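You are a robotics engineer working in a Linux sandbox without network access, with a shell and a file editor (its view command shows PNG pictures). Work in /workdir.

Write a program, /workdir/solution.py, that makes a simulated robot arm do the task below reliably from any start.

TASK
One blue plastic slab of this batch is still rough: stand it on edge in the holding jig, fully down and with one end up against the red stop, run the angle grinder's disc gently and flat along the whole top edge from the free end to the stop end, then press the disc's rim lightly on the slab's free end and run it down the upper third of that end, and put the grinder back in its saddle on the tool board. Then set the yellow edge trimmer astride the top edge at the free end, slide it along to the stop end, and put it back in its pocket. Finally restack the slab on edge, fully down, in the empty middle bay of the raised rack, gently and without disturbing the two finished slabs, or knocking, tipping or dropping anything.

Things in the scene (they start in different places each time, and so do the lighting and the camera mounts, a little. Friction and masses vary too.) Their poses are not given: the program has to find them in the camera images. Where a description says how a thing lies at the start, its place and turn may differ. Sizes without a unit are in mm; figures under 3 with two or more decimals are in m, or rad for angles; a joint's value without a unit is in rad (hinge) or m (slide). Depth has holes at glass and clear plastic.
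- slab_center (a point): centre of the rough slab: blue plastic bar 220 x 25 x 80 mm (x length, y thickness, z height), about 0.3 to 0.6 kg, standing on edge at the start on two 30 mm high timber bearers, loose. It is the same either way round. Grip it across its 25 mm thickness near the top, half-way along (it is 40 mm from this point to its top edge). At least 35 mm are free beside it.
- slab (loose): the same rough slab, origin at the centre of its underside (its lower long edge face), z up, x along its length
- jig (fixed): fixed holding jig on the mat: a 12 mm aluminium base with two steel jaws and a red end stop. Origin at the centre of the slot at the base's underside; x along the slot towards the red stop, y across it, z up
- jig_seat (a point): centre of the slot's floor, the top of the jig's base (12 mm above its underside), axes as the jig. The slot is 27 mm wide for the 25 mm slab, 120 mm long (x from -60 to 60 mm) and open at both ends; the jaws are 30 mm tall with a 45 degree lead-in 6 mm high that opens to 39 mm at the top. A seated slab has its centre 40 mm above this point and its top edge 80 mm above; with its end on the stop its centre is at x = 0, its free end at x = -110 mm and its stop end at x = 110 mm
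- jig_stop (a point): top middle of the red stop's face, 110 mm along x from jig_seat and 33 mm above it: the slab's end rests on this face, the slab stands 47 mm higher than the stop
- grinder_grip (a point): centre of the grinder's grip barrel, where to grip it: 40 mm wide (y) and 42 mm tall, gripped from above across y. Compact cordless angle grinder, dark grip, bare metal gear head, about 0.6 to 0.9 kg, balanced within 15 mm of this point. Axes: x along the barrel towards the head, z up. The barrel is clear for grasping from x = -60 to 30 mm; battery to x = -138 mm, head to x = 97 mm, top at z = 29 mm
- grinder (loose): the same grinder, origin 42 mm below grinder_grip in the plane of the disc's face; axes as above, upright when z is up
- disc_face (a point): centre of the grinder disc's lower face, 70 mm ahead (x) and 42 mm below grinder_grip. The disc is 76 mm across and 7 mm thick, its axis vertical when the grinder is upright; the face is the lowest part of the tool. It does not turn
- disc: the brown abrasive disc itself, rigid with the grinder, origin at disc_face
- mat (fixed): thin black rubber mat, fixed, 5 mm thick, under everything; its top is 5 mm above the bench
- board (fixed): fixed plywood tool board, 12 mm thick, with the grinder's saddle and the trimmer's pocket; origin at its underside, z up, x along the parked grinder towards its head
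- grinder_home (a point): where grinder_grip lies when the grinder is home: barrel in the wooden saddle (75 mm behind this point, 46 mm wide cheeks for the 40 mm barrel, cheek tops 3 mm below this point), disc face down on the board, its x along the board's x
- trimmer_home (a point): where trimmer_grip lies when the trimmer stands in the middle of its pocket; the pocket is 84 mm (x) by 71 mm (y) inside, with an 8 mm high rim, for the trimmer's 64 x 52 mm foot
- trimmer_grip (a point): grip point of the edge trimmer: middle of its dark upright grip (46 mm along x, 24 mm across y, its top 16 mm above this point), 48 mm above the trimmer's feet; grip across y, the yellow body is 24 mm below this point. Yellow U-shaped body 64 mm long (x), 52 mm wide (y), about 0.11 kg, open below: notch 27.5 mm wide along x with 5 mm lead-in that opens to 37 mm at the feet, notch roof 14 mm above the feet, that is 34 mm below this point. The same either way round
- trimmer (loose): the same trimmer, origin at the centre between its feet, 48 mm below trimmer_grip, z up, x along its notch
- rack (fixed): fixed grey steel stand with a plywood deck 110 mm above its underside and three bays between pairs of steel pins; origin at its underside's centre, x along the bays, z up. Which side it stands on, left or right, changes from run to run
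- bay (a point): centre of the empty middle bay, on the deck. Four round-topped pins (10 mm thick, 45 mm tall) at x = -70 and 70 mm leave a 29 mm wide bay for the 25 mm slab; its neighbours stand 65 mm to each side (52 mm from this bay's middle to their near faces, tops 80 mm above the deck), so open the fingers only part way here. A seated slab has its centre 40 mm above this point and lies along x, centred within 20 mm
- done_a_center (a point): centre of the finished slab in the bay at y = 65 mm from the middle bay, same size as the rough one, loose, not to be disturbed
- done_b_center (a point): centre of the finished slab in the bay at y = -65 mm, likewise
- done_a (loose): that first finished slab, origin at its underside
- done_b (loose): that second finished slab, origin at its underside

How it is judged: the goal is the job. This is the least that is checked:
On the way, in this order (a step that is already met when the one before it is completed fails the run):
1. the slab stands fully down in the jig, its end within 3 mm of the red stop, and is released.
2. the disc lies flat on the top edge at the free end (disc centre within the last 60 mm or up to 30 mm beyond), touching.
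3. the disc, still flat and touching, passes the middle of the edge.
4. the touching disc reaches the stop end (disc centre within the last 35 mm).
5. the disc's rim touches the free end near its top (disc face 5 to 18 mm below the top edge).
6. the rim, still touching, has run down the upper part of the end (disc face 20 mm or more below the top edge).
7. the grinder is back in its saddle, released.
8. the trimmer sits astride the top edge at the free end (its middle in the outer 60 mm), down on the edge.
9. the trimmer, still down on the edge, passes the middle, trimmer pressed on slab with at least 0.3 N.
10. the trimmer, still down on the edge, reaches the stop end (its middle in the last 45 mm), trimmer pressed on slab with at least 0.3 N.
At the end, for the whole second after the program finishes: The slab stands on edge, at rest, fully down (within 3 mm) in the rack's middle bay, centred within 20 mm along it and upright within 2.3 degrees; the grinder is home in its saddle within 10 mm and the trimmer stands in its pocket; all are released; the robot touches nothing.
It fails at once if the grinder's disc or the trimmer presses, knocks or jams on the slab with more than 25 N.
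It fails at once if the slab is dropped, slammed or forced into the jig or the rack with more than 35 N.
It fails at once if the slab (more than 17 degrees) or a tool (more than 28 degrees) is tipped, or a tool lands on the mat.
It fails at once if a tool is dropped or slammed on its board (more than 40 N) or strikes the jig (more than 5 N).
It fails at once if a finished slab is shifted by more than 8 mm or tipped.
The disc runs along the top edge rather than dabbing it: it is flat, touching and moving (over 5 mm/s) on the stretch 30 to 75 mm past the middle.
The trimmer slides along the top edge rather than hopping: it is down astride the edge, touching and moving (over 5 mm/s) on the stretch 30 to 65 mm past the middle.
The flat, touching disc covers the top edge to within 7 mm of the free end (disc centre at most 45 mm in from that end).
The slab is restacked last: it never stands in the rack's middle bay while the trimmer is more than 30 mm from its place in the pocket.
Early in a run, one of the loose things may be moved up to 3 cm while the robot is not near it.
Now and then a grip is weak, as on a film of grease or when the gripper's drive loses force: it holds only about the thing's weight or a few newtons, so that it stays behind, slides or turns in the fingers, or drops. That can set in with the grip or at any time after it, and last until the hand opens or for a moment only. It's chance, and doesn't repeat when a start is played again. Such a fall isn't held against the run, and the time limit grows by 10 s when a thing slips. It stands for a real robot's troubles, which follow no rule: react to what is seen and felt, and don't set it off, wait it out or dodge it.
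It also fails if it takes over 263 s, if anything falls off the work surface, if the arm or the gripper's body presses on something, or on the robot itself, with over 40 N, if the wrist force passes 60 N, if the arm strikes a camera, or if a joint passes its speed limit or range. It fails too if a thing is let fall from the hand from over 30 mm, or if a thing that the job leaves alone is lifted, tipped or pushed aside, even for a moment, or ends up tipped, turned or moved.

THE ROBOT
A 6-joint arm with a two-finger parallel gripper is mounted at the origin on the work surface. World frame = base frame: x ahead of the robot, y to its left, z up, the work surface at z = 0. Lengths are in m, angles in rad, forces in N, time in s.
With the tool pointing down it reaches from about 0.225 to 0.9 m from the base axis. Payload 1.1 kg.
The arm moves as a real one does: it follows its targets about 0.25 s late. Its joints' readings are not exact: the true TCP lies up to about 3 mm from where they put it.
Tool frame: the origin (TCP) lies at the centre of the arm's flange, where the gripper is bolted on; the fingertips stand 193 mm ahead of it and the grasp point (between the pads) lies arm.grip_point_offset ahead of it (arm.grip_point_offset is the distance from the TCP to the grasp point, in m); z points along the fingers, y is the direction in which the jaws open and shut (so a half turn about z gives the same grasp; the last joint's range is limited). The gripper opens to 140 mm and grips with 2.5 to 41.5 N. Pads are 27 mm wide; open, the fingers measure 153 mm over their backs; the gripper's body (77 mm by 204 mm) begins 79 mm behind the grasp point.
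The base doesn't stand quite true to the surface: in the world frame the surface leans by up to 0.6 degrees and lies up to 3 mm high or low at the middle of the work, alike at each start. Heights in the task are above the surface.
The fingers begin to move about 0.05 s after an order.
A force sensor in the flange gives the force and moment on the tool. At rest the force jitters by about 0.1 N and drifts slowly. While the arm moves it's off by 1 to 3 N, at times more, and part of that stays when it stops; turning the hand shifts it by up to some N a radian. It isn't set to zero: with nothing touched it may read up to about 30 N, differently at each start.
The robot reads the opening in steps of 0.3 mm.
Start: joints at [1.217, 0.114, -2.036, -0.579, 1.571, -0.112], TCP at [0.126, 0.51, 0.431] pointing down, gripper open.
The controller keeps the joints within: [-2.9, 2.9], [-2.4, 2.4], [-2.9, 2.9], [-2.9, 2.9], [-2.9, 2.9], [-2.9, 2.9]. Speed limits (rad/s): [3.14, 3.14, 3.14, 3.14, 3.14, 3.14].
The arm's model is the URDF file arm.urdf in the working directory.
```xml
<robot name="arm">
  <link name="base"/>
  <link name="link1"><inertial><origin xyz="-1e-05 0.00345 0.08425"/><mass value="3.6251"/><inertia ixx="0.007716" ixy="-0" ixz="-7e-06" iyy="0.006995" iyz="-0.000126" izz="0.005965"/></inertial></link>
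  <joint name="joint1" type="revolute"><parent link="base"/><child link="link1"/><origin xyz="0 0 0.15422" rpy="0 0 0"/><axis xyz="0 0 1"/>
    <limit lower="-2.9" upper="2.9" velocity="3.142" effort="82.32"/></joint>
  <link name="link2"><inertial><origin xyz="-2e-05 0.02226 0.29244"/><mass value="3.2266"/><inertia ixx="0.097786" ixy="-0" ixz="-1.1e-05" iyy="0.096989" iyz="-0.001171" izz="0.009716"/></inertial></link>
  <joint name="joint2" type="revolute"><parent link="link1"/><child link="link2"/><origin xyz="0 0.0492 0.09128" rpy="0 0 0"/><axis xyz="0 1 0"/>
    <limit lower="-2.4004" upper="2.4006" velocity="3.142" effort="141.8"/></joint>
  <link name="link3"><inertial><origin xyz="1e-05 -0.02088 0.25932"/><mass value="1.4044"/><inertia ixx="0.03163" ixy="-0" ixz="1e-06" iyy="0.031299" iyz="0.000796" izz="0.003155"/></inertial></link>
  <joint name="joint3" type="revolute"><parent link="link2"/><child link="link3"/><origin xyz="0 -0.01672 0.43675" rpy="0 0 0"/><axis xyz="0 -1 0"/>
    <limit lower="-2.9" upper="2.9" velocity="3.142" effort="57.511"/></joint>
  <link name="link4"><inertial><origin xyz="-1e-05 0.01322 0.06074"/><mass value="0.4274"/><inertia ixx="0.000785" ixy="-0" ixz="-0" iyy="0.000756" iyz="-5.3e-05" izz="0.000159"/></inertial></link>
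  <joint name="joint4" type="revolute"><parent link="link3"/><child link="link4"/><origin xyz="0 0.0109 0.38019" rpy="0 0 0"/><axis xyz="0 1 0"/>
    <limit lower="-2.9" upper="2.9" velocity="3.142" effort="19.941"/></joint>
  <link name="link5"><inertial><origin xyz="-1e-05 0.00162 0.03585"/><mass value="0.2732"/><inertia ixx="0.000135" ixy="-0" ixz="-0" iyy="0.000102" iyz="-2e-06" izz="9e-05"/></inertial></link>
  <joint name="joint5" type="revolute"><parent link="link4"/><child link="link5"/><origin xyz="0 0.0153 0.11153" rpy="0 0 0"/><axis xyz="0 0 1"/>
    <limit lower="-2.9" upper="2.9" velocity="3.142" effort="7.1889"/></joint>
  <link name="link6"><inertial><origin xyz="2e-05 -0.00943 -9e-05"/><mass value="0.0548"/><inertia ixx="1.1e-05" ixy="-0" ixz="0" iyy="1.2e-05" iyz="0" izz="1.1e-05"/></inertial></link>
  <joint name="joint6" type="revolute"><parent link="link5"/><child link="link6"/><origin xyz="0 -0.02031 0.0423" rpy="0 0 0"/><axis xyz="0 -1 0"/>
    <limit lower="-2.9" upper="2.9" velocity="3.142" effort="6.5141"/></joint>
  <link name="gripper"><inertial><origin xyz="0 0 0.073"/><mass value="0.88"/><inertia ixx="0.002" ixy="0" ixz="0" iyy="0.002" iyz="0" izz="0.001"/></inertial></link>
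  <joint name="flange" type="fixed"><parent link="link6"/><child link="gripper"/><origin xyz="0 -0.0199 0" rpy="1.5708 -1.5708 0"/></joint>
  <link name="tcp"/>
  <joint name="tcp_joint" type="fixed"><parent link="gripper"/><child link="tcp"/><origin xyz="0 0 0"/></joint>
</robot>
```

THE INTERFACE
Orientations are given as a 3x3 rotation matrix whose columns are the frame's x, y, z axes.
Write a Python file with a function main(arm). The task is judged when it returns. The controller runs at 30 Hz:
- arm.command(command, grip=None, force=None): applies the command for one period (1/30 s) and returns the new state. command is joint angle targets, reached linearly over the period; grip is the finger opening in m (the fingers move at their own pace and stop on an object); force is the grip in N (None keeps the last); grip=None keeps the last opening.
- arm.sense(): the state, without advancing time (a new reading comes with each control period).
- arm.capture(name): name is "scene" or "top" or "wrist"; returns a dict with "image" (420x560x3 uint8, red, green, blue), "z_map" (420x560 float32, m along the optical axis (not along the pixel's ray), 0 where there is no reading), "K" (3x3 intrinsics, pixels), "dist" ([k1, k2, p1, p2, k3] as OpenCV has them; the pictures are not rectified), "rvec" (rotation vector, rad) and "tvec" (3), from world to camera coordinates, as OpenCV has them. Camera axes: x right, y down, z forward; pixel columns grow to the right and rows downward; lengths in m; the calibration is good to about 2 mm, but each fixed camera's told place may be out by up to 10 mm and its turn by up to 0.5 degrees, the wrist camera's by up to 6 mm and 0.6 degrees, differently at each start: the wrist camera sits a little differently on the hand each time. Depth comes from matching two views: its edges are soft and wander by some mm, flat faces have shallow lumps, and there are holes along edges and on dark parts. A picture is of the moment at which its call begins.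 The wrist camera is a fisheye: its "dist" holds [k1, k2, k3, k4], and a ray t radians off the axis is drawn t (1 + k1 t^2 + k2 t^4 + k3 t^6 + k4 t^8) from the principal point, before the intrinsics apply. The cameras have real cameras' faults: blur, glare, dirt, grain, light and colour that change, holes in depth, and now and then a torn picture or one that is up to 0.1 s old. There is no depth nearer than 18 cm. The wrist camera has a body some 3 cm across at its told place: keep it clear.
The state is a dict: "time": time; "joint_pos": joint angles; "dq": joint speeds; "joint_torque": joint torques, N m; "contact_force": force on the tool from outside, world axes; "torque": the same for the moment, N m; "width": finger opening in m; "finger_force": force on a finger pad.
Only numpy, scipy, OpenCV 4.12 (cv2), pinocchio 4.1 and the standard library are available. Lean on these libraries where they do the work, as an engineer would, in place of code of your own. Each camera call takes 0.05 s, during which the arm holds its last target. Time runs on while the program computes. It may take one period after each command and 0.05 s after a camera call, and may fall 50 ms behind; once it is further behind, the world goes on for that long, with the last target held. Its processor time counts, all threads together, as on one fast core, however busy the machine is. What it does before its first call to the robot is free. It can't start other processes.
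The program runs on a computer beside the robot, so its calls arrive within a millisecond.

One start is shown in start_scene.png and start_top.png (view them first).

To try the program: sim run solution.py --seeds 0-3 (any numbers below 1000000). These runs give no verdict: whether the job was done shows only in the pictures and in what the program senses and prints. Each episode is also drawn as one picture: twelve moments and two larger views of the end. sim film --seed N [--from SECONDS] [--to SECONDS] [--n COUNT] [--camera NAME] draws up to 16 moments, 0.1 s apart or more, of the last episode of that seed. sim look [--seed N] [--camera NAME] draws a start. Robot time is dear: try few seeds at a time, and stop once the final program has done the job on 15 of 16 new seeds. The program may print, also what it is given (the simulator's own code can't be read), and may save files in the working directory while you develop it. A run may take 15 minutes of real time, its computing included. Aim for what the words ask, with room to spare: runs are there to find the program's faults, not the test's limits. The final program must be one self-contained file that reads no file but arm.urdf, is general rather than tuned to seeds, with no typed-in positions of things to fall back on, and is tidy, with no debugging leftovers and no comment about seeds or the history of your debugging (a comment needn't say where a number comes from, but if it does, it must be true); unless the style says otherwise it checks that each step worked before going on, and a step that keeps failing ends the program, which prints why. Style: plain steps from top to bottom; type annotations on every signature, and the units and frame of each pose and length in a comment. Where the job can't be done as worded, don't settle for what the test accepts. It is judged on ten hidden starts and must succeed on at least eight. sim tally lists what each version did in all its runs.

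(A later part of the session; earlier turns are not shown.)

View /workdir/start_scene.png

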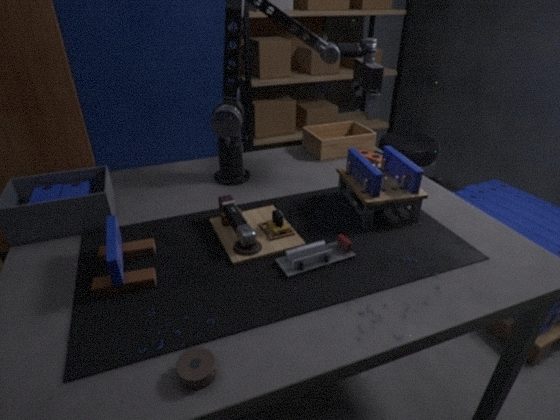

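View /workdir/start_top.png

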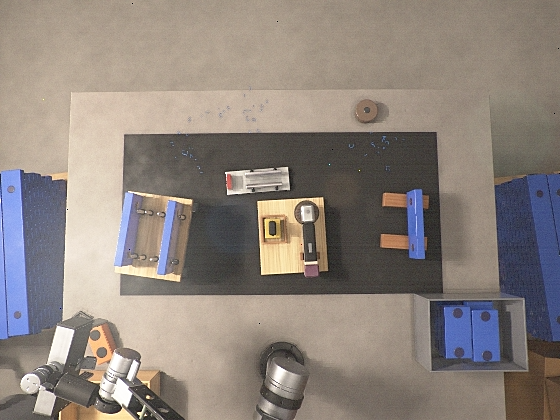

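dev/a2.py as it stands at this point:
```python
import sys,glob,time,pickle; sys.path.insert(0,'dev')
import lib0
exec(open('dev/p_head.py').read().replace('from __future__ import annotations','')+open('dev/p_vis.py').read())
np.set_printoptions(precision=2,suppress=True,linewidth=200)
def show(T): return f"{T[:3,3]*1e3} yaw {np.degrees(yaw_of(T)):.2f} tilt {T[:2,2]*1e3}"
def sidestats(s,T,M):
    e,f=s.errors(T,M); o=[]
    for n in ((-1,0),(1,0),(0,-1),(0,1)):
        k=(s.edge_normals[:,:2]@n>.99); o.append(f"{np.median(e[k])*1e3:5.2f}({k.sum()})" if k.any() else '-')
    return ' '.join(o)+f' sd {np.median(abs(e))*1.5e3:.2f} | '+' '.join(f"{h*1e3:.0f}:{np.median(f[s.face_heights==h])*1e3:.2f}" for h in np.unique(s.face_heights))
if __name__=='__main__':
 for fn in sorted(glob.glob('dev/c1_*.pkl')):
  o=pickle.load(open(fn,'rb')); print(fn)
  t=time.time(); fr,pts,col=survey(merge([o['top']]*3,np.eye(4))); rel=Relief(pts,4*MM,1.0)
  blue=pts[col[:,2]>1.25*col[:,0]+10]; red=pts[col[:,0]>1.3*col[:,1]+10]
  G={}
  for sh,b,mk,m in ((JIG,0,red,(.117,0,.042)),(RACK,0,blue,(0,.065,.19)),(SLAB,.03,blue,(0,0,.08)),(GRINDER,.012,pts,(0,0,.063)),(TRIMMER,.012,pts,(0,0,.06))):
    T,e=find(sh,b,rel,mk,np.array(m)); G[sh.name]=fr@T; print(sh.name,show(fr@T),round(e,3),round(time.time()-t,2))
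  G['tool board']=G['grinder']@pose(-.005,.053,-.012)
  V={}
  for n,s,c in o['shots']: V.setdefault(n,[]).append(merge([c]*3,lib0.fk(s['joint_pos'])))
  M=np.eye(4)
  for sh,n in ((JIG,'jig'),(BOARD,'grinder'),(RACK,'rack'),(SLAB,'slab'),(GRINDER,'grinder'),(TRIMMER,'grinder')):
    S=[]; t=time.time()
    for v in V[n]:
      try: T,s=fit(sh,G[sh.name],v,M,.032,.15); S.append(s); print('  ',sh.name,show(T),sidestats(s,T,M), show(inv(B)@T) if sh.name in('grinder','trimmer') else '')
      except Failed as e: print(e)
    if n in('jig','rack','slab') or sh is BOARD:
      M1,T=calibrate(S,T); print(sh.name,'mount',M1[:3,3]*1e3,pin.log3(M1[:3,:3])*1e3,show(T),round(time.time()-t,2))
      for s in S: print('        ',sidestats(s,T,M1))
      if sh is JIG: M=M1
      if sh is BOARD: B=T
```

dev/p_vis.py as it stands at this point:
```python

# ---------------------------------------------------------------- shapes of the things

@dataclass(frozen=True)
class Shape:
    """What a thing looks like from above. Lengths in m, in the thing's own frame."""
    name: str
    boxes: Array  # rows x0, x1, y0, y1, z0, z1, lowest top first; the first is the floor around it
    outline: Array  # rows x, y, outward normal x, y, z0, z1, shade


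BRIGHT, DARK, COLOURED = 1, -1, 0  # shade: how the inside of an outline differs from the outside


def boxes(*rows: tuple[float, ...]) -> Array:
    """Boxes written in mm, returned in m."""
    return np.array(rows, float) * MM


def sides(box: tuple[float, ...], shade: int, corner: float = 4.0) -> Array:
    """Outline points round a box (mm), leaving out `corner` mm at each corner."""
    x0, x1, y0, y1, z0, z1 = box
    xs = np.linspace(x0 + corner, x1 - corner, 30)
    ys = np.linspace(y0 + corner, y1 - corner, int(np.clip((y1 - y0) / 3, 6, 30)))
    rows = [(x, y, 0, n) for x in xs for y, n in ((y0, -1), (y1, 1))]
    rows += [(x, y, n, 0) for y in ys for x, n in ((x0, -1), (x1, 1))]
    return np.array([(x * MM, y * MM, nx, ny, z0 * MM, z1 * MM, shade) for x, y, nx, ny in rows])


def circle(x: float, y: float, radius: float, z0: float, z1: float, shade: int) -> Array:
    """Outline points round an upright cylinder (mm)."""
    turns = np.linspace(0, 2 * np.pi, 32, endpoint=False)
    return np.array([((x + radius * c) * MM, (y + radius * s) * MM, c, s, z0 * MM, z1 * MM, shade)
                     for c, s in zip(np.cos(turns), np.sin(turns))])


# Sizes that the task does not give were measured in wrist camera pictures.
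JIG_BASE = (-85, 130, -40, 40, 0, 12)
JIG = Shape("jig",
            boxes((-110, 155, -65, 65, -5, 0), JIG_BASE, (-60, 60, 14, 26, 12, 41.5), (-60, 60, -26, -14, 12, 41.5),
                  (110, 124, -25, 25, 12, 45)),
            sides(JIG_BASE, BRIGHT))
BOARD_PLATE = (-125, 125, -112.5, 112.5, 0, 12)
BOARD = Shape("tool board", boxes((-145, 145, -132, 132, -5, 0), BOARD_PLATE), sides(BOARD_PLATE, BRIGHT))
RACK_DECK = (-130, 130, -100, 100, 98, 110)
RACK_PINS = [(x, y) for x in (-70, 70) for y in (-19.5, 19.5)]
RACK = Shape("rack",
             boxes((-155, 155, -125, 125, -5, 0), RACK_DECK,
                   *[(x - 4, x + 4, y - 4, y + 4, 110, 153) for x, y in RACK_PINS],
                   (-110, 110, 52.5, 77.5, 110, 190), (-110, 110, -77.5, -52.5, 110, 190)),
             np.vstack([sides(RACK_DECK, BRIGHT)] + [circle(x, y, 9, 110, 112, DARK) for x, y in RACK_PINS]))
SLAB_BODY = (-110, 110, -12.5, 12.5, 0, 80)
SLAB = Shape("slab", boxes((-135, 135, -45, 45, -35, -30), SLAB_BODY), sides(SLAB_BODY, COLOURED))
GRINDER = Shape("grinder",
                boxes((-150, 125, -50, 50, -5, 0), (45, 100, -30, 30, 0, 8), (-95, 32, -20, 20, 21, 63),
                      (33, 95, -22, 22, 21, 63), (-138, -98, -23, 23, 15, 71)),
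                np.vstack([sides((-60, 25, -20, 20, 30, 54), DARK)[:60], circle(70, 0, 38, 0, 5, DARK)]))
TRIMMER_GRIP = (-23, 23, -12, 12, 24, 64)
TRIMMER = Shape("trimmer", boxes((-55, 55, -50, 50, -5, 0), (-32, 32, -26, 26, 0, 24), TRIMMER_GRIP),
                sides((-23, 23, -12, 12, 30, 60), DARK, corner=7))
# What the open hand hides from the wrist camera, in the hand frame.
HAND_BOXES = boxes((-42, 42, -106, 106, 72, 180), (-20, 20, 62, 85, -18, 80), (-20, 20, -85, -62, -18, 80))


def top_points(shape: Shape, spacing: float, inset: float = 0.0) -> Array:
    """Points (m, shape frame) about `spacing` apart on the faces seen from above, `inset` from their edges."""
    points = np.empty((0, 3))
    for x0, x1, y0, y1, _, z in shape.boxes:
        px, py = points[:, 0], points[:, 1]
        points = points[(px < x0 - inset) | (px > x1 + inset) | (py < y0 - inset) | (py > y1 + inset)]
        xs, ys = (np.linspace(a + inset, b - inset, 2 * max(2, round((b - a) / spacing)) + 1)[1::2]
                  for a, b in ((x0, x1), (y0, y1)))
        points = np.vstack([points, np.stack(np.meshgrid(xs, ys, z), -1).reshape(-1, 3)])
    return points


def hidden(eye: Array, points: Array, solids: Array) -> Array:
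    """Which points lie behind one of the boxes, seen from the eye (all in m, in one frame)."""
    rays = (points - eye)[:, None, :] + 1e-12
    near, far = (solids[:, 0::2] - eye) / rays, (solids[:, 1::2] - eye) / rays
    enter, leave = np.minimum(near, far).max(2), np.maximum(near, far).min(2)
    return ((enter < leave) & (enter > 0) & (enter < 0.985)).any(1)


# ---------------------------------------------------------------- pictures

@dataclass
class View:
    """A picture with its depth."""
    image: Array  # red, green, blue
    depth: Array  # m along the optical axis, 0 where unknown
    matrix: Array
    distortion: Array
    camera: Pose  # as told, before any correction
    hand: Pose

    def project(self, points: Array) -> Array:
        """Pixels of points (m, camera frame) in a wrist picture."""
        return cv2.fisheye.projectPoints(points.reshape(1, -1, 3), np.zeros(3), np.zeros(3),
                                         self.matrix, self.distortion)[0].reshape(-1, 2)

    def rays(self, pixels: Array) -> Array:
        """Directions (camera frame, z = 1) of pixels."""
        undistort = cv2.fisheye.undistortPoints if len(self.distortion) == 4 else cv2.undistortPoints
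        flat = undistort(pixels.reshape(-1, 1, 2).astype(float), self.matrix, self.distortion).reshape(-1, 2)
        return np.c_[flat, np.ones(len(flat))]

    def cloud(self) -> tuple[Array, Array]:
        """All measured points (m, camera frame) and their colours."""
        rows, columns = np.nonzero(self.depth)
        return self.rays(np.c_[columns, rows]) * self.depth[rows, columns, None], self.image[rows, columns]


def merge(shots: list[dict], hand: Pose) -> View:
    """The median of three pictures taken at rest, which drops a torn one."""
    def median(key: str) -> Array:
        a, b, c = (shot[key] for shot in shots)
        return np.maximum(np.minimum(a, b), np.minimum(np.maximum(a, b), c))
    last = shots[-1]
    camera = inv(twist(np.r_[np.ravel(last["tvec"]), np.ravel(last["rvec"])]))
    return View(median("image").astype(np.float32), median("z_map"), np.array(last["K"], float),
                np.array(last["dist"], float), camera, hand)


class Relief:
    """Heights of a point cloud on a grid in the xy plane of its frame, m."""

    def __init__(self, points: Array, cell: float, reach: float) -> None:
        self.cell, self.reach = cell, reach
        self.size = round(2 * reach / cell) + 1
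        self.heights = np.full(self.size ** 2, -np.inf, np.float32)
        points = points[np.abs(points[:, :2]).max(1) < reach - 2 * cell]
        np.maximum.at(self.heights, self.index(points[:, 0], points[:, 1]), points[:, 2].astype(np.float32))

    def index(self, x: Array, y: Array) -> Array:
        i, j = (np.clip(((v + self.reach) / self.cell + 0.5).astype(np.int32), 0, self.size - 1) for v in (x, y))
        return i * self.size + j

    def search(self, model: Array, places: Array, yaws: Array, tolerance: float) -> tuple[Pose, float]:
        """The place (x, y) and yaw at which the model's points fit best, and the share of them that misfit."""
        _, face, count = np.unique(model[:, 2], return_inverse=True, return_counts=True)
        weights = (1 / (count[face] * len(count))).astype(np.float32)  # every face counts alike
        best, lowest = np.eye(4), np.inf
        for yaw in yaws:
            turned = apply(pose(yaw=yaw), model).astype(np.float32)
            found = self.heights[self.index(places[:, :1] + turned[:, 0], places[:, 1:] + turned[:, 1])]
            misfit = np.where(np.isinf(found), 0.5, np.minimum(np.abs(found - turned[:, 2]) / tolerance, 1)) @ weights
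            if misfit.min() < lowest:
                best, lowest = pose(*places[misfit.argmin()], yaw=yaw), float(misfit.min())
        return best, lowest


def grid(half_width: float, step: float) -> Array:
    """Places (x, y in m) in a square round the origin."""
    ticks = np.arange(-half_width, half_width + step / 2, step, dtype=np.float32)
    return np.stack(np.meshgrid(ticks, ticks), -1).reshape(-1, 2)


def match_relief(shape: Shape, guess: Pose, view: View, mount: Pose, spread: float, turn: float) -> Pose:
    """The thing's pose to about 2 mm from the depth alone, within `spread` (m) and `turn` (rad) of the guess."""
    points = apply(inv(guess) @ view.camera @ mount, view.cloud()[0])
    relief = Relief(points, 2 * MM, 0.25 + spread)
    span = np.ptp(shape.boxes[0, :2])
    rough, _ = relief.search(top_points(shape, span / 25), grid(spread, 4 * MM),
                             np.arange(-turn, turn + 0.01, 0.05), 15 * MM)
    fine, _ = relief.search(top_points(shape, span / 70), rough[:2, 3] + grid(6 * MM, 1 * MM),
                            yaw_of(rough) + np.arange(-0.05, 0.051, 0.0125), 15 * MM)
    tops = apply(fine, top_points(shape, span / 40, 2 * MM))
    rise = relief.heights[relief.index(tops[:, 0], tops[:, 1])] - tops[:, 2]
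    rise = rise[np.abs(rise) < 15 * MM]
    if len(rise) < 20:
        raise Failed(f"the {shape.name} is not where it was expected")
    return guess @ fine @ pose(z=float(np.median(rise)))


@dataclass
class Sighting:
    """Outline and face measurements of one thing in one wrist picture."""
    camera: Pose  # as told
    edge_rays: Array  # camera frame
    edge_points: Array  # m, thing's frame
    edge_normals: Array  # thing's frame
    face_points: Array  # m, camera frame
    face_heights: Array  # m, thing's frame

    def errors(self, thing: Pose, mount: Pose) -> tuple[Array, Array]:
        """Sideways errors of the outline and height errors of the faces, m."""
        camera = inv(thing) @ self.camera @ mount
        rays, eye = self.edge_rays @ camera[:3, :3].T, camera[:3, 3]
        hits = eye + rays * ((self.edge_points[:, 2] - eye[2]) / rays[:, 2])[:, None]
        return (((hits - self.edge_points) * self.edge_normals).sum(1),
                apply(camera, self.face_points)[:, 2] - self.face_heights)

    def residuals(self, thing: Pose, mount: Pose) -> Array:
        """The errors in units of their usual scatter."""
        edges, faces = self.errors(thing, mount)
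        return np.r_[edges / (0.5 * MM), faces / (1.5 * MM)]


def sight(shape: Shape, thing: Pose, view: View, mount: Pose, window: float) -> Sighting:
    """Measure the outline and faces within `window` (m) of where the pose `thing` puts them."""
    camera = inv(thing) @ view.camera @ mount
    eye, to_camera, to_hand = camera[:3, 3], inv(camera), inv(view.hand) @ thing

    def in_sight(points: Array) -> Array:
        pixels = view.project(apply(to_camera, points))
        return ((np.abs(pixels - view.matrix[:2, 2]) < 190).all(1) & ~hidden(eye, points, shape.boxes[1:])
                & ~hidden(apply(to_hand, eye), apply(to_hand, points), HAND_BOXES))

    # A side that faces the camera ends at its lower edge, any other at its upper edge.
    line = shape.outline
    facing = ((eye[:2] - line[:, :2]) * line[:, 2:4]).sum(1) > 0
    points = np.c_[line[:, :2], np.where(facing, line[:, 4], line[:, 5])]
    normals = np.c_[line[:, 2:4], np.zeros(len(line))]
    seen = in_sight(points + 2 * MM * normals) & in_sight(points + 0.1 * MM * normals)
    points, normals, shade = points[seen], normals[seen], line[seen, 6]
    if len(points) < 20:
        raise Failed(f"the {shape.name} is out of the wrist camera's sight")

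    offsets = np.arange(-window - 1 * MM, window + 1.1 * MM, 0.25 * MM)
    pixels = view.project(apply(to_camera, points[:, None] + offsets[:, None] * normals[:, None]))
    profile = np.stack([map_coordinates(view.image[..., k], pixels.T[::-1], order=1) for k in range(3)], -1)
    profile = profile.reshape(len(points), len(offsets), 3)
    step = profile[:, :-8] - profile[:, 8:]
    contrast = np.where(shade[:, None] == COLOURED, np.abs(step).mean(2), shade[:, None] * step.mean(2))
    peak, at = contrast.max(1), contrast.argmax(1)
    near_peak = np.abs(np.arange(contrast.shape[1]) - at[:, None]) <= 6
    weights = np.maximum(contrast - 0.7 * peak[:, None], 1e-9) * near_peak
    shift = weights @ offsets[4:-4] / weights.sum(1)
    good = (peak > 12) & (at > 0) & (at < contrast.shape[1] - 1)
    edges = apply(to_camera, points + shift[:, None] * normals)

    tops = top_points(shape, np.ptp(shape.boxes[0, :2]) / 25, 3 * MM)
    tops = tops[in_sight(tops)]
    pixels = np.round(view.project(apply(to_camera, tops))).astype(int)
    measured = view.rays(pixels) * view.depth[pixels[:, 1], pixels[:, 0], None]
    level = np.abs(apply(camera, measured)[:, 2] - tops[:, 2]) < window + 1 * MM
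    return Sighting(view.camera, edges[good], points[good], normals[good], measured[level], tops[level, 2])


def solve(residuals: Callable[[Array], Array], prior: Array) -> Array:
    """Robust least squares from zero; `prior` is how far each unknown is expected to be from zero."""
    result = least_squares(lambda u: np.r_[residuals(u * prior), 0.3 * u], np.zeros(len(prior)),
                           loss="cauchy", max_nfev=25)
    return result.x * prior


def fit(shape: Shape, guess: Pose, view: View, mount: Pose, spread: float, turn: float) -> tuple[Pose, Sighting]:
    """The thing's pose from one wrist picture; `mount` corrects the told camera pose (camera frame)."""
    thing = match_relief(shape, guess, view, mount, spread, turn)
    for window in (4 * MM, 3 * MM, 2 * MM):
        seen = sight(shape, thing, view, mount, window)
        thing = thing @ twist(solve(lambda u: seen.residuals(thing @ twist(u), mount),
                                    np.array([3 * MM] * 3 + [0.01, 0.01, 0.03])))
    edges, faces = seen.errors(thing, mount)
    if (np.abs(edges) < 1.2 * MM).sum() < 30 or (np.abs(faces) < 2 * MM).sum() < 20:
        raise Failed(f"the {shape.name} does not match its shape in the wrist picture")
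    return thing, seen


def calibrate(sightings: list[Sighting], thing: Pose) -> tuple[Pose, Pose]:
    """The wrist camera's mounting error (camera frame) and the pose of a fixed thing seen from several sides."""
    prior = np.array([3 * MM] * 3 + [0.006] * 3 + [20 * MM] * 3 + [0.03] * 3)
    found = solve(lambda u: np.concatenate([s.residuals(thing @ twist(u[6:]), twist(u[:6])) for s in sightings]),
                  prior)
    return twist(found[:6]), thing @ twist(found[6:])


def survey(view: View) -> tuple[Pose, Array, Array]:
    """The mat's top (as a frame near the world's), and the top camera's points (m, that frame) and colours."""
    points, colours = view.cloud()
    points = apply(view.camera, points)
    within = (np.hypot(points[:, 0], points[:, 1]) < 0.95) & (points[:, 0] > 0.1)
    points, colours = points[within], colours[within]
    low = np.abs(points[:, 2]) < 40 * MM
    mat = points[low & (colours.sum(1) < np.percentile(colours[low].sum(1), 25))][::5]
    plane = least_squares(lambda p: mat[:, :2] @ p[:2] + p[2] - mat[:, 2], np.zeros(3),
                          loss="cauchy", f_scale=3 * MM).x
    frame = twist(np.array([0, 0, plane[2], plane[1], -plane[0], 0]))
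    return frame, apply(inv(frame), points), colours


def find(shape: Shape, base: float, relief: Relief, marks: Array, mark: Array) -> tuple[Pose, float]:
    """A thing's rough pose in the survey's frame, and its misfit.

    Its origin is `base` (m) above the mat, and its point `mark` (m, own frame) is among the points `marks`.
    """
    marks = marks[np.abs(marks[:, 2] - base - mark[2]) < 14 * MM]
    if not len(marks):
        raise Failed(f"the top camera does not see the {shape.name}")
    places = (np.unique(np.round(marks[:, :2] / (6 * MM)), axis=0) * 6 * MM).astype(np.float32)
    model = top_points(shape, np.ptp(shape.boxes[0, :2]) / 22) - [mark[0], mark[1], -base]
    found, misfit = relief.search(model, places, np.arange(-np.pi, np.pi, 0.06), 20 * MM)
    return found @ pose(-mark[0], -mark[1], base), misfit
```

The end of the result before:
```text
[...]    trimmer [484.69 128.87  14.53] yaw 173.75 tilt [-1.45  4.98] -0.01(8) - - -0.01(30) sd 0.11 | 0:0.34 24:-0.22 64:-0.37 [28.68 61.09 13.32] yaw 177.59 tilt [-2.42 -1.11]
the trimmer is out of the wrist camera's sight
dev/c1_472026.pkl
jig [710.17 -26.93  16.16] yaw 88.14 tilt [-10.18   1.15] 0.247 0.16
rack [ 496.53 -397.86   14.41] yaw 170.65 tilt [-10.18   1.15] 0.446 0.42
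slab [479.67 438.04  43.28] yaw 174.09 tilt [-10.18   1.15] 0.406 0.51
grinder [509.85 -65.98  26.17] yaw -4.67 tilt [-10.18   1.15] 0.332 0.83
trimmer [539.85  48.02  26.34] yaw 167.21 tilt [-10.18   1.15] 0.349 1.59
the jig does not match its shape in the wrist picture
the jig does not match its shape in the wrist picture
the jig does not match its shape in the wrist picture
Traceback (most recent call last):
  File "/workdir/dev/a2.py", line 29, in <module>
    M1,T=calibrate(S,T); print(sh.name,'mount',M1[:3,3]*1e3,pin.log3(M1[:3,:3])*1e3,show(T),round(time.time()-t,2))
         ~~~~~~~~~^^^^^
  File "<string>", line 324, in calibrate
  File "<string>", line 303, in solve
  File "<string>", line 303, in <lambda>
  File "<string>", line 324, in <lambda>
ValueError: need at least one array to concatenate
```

```bash
cd /workdir; python - <<'E'
s=open('dev/p_vis.py').read()
a=s.index('    def search(self'); b=s.index('def grid(')
s=s[:a]+'''    def search(self, model: Array, places: Array, yaws: Array) -> tuple[Pose, float]:
        """The place (x, y) and yaw at which a shape's top points fit best, and how badly (0 to 1)."""
        levels, face, count = np.unique(model[:, 2], return_inverse=True, return_counts=True)
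        weights = (1 / np.sqrt(count[face])).astype(np.float32)  # so that small faces count too
        floor = face == 0  # may be hidden or cluttered, but must lie well below the thing's top
        ceiling = np.float32((levels[0] + levels[-1]) / 2)
        best, lowest = np.eye(4), np.inf
        for yaw in yaws:
            x, y, z = apply(pose(yaw=yaw), model).astype(np.float32).T
            found = self.heights[self.index(places[:, :1] + x, places[:, 1:] + y)]
            off = np.where(np.isinf(found), 0.6, np.minimum(np.abs(found - z) / (15 * MM), 1))
            misfit = np.where(floor, found > ceiling, off) @ weights / weights.sum()
            if misfit.min() < lowest:
                best, lowest = pose(*places[misfit.argmin()], yaw=yaw), float(misfit.min())
        return best, lowest


'''+s[b:]
a=s.index('    points = apply(inv(guess) @ view.camera'); b=s.index('@dataclass\nclass Sighting')
s=s[:a]+'''    cloud = apply(view.camera @ mount, view.cloud()[0])
    span = np.ptp(shape.boxes[0, :2])
    for spacing, places, yaws in ((span / 30, grid(spread, 4 * MM), np.arange(-turn, turn + 0.01, 0.05)),
                                  (span / 80, grid(7 * MM, 1 * MM), np.arange(-0.045, 0.05, 0.015))):
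        relief = Relief(apply(inv(guess), cloud), 2 * MM, 0.25 + spread)
        shift, _ = relief.search(top_points(shape, spacing), places, yaws)
        tops = apply(shift, top_points(shape, span / 40, 2 * MM))
        rise = relief.heights[relief.index(tops[:, 0], tops[:, 1])] - tops[:, 2]
        rise = rise[np.abs(rise) < 15 * MM]
        if len(rise) < 20:
            raise Failed(f"the {shape.name} is not where it was expected")
        guess = guess @ shift @ pose(z=float(np.median(rise)))
    return guess


'''+s[b:]
s=s.replace('''    # A side that faces the camera ends at its lower edge, any other at its upper edge.
    line = shape.outline
    facing = ((eye[:2] - line[:, :2]) * line[:, 2:4]).sum(1) > 0
    points = np.c_[line[:, :2], np.where(facing, line[:, 4], line[:, 5])]
    normals = np.c_[line[:, 2:4], np.zeros(len(line))]
    seen = in_sight(points + 2 * MM * normals) & in_sight(points + 0.1 * MM * normals)
''','''    # A side face in view shows two edges close together, so only upper edges that hide their side are used.
    line = shape.outline
    points, normals = line[:, [0, 1, 5]], np.c_[line[:, 2:4], np.zeros(len(line))]
    side_width = ((eye - points) * normals).sum(1) * (line[:, 5] - line[:, 4]) / (eye[2] - line[:, 5])
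    seen = (side_width < 1 * MM) & in_sight(points + 2 * MM * normals) & in_sight(points)
''')
a=s.index('def survey(')
s=s[:a]+'''class Survey:
    """What the top camera sees within the arm's reach; points in m, world x and y, z above the mat."""

    def __init__(self, view: View) -> None:
        points, colours = view.cloud()
        points = apply(view.camera, points)
        within = (np.hypot(points[:, 0], points[:, 1]) < 0.95) & (points[:, 0] > 0.1)
        points, colours = points[within], colours[within]
        low = np.abs(points[:, 2]) < 40 * MM
        mat = points[low & (colours.sum(1) < np.percentile(colours[low].sum(1), 25))][::5]
        plane = least_squares(lambda p: mat[:, :2] @ p[:2] + p[2] - mat[:, 2], np.zeros(3),
                              loss="cauchy", f_scale=3 * MM).x
        points[:, 2] -= points[:, :2] @ plane[:2] + plane[2]
        red, green, blue = colours.T
        self.points = points
        self.blue, self.red = points[blue > 1.2 * red + 8], points[red > 1.2 * green + 8]
        self.relief = Relief(points, 4 * MM, 1.0)

    def find(self, shape: Shape, base: float, marks: Array, mark: tuple[float, float, float]) -> Pose:
        """The pose, to about 15 mm, of an upright thing whose origin is `base` (m) above the mat.

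        Its point `mark` (m, its own frame) is looked for among the points `marks`.
        """
        marks = marks[np.abs(marks[:, 2] - base - mark[2]) < 14 * MM]
        if not len(marks):
            raise Failed(f"the top camera does not see the {shape.name}")
        places = (np.unique(np.round(marks[:, :2] / (6 * MM)), axis=0) * 6 * MM).astype(np.float32)
        model = top_points(shape, np.ptp(shape.boxes[0, :2]) / 22) - [mark[0], mark[1], -base]
        found, misfit = self.relief.search(model, places, np.arange(-np.pi, np.pi, 0.06))
        print("find", shape.name, round(misfit, 3))  #DEV
        if misfit > 0.45:
            raise Failed(f"the top camera does not see the {shape.name} standing upright")
        return found @ pose(-mark[0], -mark[1], MAT_TOP + base)
'''
s=s.replace('BRIGHT, DARK, COLOURED =','MAT_TOP = 5 * MM  # above the bench\nBRIGHT, DARK, COLOURED =')
open('dev/p_vis.py','w').write(s)
s=open('dev/a2.py').read()
a=s.index("  t=time.time(); fr"); b=s.index("  G['tool board']")
s=s[:a]+'''  t=time.time(); sv=Survey(merge([o['top']]*3,np.eye(4))); G={}
  for sh,b,mk,m in ((JIG,0,sv.red,(.117,0,.042)),(RACK,0,sv.blue,(0,.065,.19)),(SLAB,.03,sv.blue,(0,0,.08)),(GRINDER,.012,sv.points,(0,0,.063)),(TRIMMER,.012,sv.points,(0,0,.06))):
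    T=sv.find(sh,b,mk,m); G[sh.name]=T; print(sh.name,show(T),round(time.time()-t,2))
'''+s[b:]
s=s.replace("if n in('jig','rack','slab') or","if n in('jig','rack') or").replace("for s in S: print('        '","for s in S*(sh is JIG): print('        '")
open('dev/a2.py','w').write(s)
E
OMP_NUM_THREADS=1 python dev/a2.py
```

```text
dev/c1_420069.pkl
find jig 0.26
jig [680.21 -74.94   5.  ] yaw 88.14 tilt [0. 0.] 0.4
find rack 0.321
rack [ 524.1  -415.12    5.  ] yaw -176.56 tilt [0. 0.] 0.72
find slab 0.182
slab [402. 396.  35.] yaw -4.67 tilt [0. 0.] 0.85
find grinder 0.211
grinder [438.  60.  17.] yaw -1.24 tilt [0. 0.] 1.26
find trimmer 0.213
trimmer [456. 180.  17.] yaw -180.00 tilt [0. 0.] 2.28
   jig [672.52 -75.7    4.73] yaw 92.02 tilt [11.38  3.95] -  0.03(26) -0.01(22) -0.04(21) sd 0.20 | 0:-0.14 12:0.10 42:-0.09 45:0.05 
the jig does not match its shape in the wrist picture
   jig [672.25 -68.06   4.45] yaw 92.07 tilt [-11.07   1.41]  0.02(26) - -0.02(15) -0.08(16) sd 0.16 | 0:-0.06 12:0.08 42:-0.19 
jig mount [-3.19 -3.22 -0.83] [ 1.85 10.53  3.08] [672.41 -71.88   4.63] yaw 92.03 tilt [0.14 2.07] 0.89
         -  0.02(26) -0.00(22) -0.04(21) sd 0.19 | 0:-0.13 12:0.13 42:-0.05 45:0.05
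          0.01(26) - -0.03(15) -0.09(16) sd 0.17 | 0:-0.07 12:0.09 42:-0.22
   tool board [421.21 110.33   3.47] yaw 2.17 tilt [-0.74  4.21] -0.53(8) -0.14(16) -0.03(30) - sd 0.20 | 0:-0.01 12:0.12 
   tool board [421.22 110.16   3.42] yaw 2.18 tilt [1.84 6.1 ] - -0.00(30) -0.29(19) -0.39(15) sd 0.29 | 0:-0.05 12:0.33 
   tool board [421.61 109.93   3.42] yaw 2.17 tilt [0.89 5.79] -0.18(20) -0.16(20) -  0.02(30) sd 0.31 | 0:-0.05 12:0.12 
tool board mount [-3.38 -3.22 -0.44] [ 2.9 10.7  3.5] [421.43 110.17   2.97] yaw 2.15 tilt [0.36 5.24] 1.5
   rack [ 519.3  -420.63    5.09] yaw -176.03 tilt [3.37 1.52]  0.18(2)  0.14(27) -0.46(1) -0.04(2) sd 0.23 | 110:-0.08 153:1.57 190:-0.24 
   rack [ 519.13 -420.16    5.25] yaw -175.99 tilt [ 0.09 -0.98] -0.09(17)  0.03(16)  0.09(2) -0.05(4) sd 0.33 | 0:0.59 110:-0.03 153:2.02 190:-0.21 
   rack [ 519.41 -420.84    5.18] yaw -175.99 tilt [-4.29 -0.68]  0.25(31)  0.12(2) -0.20(2) -0.25(1) sd 0.37 | 110:-0.22 153:1.84 190:-0.18 
   rack [ 519.44 -420.96    5.24] yaw -176.04 tilt [0.25 0.4 ]  0.10(16) -0.04(17) -0.07(4)  0.63(2) sd 0.33 | 0:0.03 110:-0.04 153:1.20 190:-0.14 
rack mount [-3.5  -3.99 -1.  ] [ 0.38 10.98  3.19] [ 519.34 -420.62    5.29] yaw -176.02 tilt [-0.35 -0.02] 1.67
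the slab does not match its shape in the wrist picture
the slab does not match its shape in the wrist picture
the slab does not match its shape in the wrist picture
the slab does not match its shape in the wrist picture
the grinder is out of the wrist camera's sight
the grinder is out of the wrist camera's sight
the grinder is out of the wrist camera's sight
the trimmer is out of the wrist camera's sight
the trimmer is out of the wrist camera's sight
   trimmer [446.99 171.8   15.2 ] yaw -178.23 tilt [-0.54  4.52] - - -0.01(30) - sd 0.20 | 0:0.16 24:-0.15 64:-0.07 [27.84 60.57 12.57] yaw 179.62 tilt [-0.93 -0.69]
dev/c1_432113.pkl
find jig 0.241
jig [683.21 112.27   5.  ] yaw 98.46 tilt [0. 0.] 0.25
find rack 0.334
rack [476.81 412.94   5.  ] yaw 177.53 tilt [0. 0.] 0.56
find slab 0.204
slab [ 420. -270.   35.] yaw -159.37 tilt [0. 0.] 0.65
find grinder 0.212
grinder [456.  30.  17.] yaw -4.67 tilt [0. 0.] 1.05
find trimmer 0.217
trimmer [480. 144.  17.] yaw -180.00 tilt [0. 0.] 1.98
   jig [693.98 103.01   3.91] yaw 98.07 tilt [-4.31  2.1 ]  0.02(26) - -0.25(18) -0.23(16) sd 0.20 | 0:0.07 12:0.11 42:0.01 
the jig does not match its shape in the wrist picture
   jig [685.73  93.54   4.14] yaw 97.93 tilt [4.03 9.01] -  0.01(25) -0.15(19) -0.11(19) sd 0.24 | 0:0.00 12:0.25 42:-0.04 45:-0.36 
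jig mount [ 3.59 -3.11 -0.83] [ 2.61  4.5  -0.02] [689.91  98.3    3.8 ] yaw 98.06 tilt [-0.02  4.55] 0.73
          0.01(26) - -0.19(18) -0.25(16) sd 0.21 | 0:0.03 12:0.13 42:-0.05
         -  0.01(25) -0.09(19) -0.11(19) sd 0.23 | 0:0.03 12:0.27 42:0.04 45:-0.37
   tool board [450.73  69.1    3.06] yaw -3.79 tilt [0.69 3.16] -1.36(21) -0.45(22) -1.37(22) -0.20(30) sd 1.06 | 0:0.20 12:0.30 
   tool board [451.2   69.36   3.22] yaw -3.83 tilt [0.94 5.76] -  0.02(30) -0.21(26) -1.30(25) sd 0.32 | 0:0.06 12:0.33 
the tool board does not match its shape in the wrist picture
tool board mount [ 3.28 -3.86 -0.98] [ 1.76  4.73 -0.01] [451.72  69.54   3.1 ] yaw -3.79 tilt [0.79 5.26] 1.49
   rack [483.88 403.34   2.2 ] yaw 178.58 tilt [-1.27  5.99] -0.49(1) -0.29(32) -0.14(1)  0.03(2) sd 0.34 | 0:0.64 110:0.16 153:2.24 190:-0.07 
   rack [483.7  404.07   1.95] yaw 178.63 tilt [1.42 4.99] -0.15(15) -1.46(16)  0.40(4)  0.60(2) sd 0.50 | 0:0.52 110:0.21 153:1.65 190:-0.09 
   rack [484.52 403.23   2.1 ] yaw 178.55 tilt [-2.76  4.64]  0.00(31) -0.10(2) -0.05(2)  0.09(1) sd 0.24 | 110:0.09 153:1.67 190:-0.14 
   rack [483.64 402.7    2.06] yaw 178.50 tilt [-0.68  4.61] -0.64(20) -1.41(16)  0.39(2)  0.17(4) sd 0.52 | 110:0.22 153:1.37 190:0.09 
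rack mount [ 3.15 -2.91 -0.97] [1.59 5.58 0.51] [483.86 403.25   2.3 ] yaw 178.57 tilt [-0.11  5.53] 1.82
   slab [ 441.44 -283.37   34.05] yaw -159.26 tilt [ 3.76 -6.89] - -0.02(8) -0.21(17) -0.34(17) sd 0.28 | -30:0.13 80:-0.06 
   slab [ 443.5  -285.85   34.1 ] yaw -159.21 tilt [-4.86 12.84] -2.00(3) -0.02(8)  0.00(27) - sd 0.16 | -30:-0.07 80:0.09 
the slab does not match its shape in the wrist picture
the grinder is out of the wrist camera's sight
the grinder is out of the wrist camera's sight
the grinder is out of the wrist camera's sight
the trimmer is out of the wrist camera's sight
the trimmer is out of the wrist camera's sight
the trimmer is out of the wrist camera's sight
dev/c1_472026.pkl
find jig 0.248
jig [710.21 -26.94   5.  ] yaw 88.14 tilt [0. 0.] 0.32
find rack 0.323
rack [ 498.7  -397.35    5.  ] yaw 174.09 tilt [0. 0.] 0.65
find slab 0.201
slab [474. 438.  35.] yaw 174.09 tilt [0. 0.] 0.79
find grinder 0.224
grinder [504. -60.  17.] yaw -1.24 tilt [0. 0.] 1.21
find trimmer 0.242
trimmer [540.  48.  17.] yaw 167.21 tilt [0. 0.] 2.28
   jig [696.52 -23.09   2.07] yaw 86.84 tilt [-2.88  4.19] -0.00(26) - -0.61(16) -0.47(14) sd 0.42 | 0:-0.08 12:0.25 42:0.39 
the jig does not match its shape in the wrist picture
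   jig [698.41 -33.8    1.75] yaw 86.61 tilt [-1.31  0.16] - -0.01(26) -0.33(21) -0.36(21) sd 0.42 | 0:0.21 12:-0.01 42:0.02 45:-0.06 
jig mount [-1.34 -5.78 -1.26] [-2.19  0.61  0.24] [697.53 -28.46   1.74] yaw 86.69 tilt [-2.03  3.94] 0.93
          0.04(26) - -0.52(16) -0.48(14) sd 0.45 | 0:0.00 12:0.41 42:0.47
         - -0.03(26) -0.38(21) -0.29(21) sd 0.37 | 0:0.24 12:-0.06 42:-0.12 45:-0.04
   tool board [495.2  -12.75   1.25] yaw -4.86 tilt [-2.08  6.57] -0.49(21) -0.53(23) - -0.01(30) sd 0.36 | 0:0.08 12:0.28 
   tool board [494.94 -12.49   1.23] yaw -4.85 tilt [2.55 6.91] - -0.00(30) -0.27(20) -0.52(16) sd 0.30 | 0:-0.08 12:0.36 
   tool board [494.76 -12.48   1.54] yaw -4.86 tilt [2.74 0.37] -1.08(8) -0.09(17) -0.02(30) - sd 0.25 | 0:0.03 12:0.20 
tool board mount [-0.61 -4.95 -1.57] [ 0.56 -2.13 -0.41] [495.01 -12.59   1.57] yaw -4.87 tilt [0.43 3.85] 1.67
   rack [ 487.75 -403.39    2.07] yaw 172.01 tilt [ 2.57 -4.86] -0.53(17) -0.67(17)  0.53(2) -0.05(4) sd 0.37 | 0:0.93 110:0.10 153:1.73 190:0.04 
   rack [ 487.62 -404.46    2.2 ] yaw 172.00 tilt [1.5  3.91] -0.05(32)  0.04(1) -0.33(2) -0.22(1) sd 0.19 | 0:0.50 110:-0.14 153:1.67 190:0.05 
   rack [ 488.24 -404.3     2.21] yaw 172.02 tilt [-1.58  2.93] -0.47(16) -0.52(17) -0.04(4)  0.40(1) sd 0.38 | 0:0.19 110:0.17 153:1.53 190:0.29 
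rack mount [-0.54 -5.03 -1.26] [ 0.5  -2.1  -0.84] [ 488.   -403.89    2.05] yaw 172.02 tilt [-0.12 -0.75] 1.42
the slab does not match its shape in the wrist picture
   slab [463.54 442.66  29.28] yaw 173.08 tilt [-6.31  4.42] -1.66(2) -0.06(8) - -0.02(23) sd 0.11 | -30:-0.08 80:0.13 
the slab does not match its shape in the wrist picture
the slab does not match its shape in the wrist picture
the grinder is out of the wrist camera's sight
the grinder is out of the wrist camera's sight
the grinder is out of the wrist camera's sight
   trimmer [529.5   47.07  13.45] yaw 175.37 tilt [-1.04  6.46] - -  0.03(30) - sd 0.11 | 0:0.18 24:-0.09 64:-0.36 [29.31 62.33 12.13] yaw -179.76 tilt [-1.68  2.47]
the trimmer is out of the wrist camera's sight
the trimmer is out of the wrist camera's sight
```

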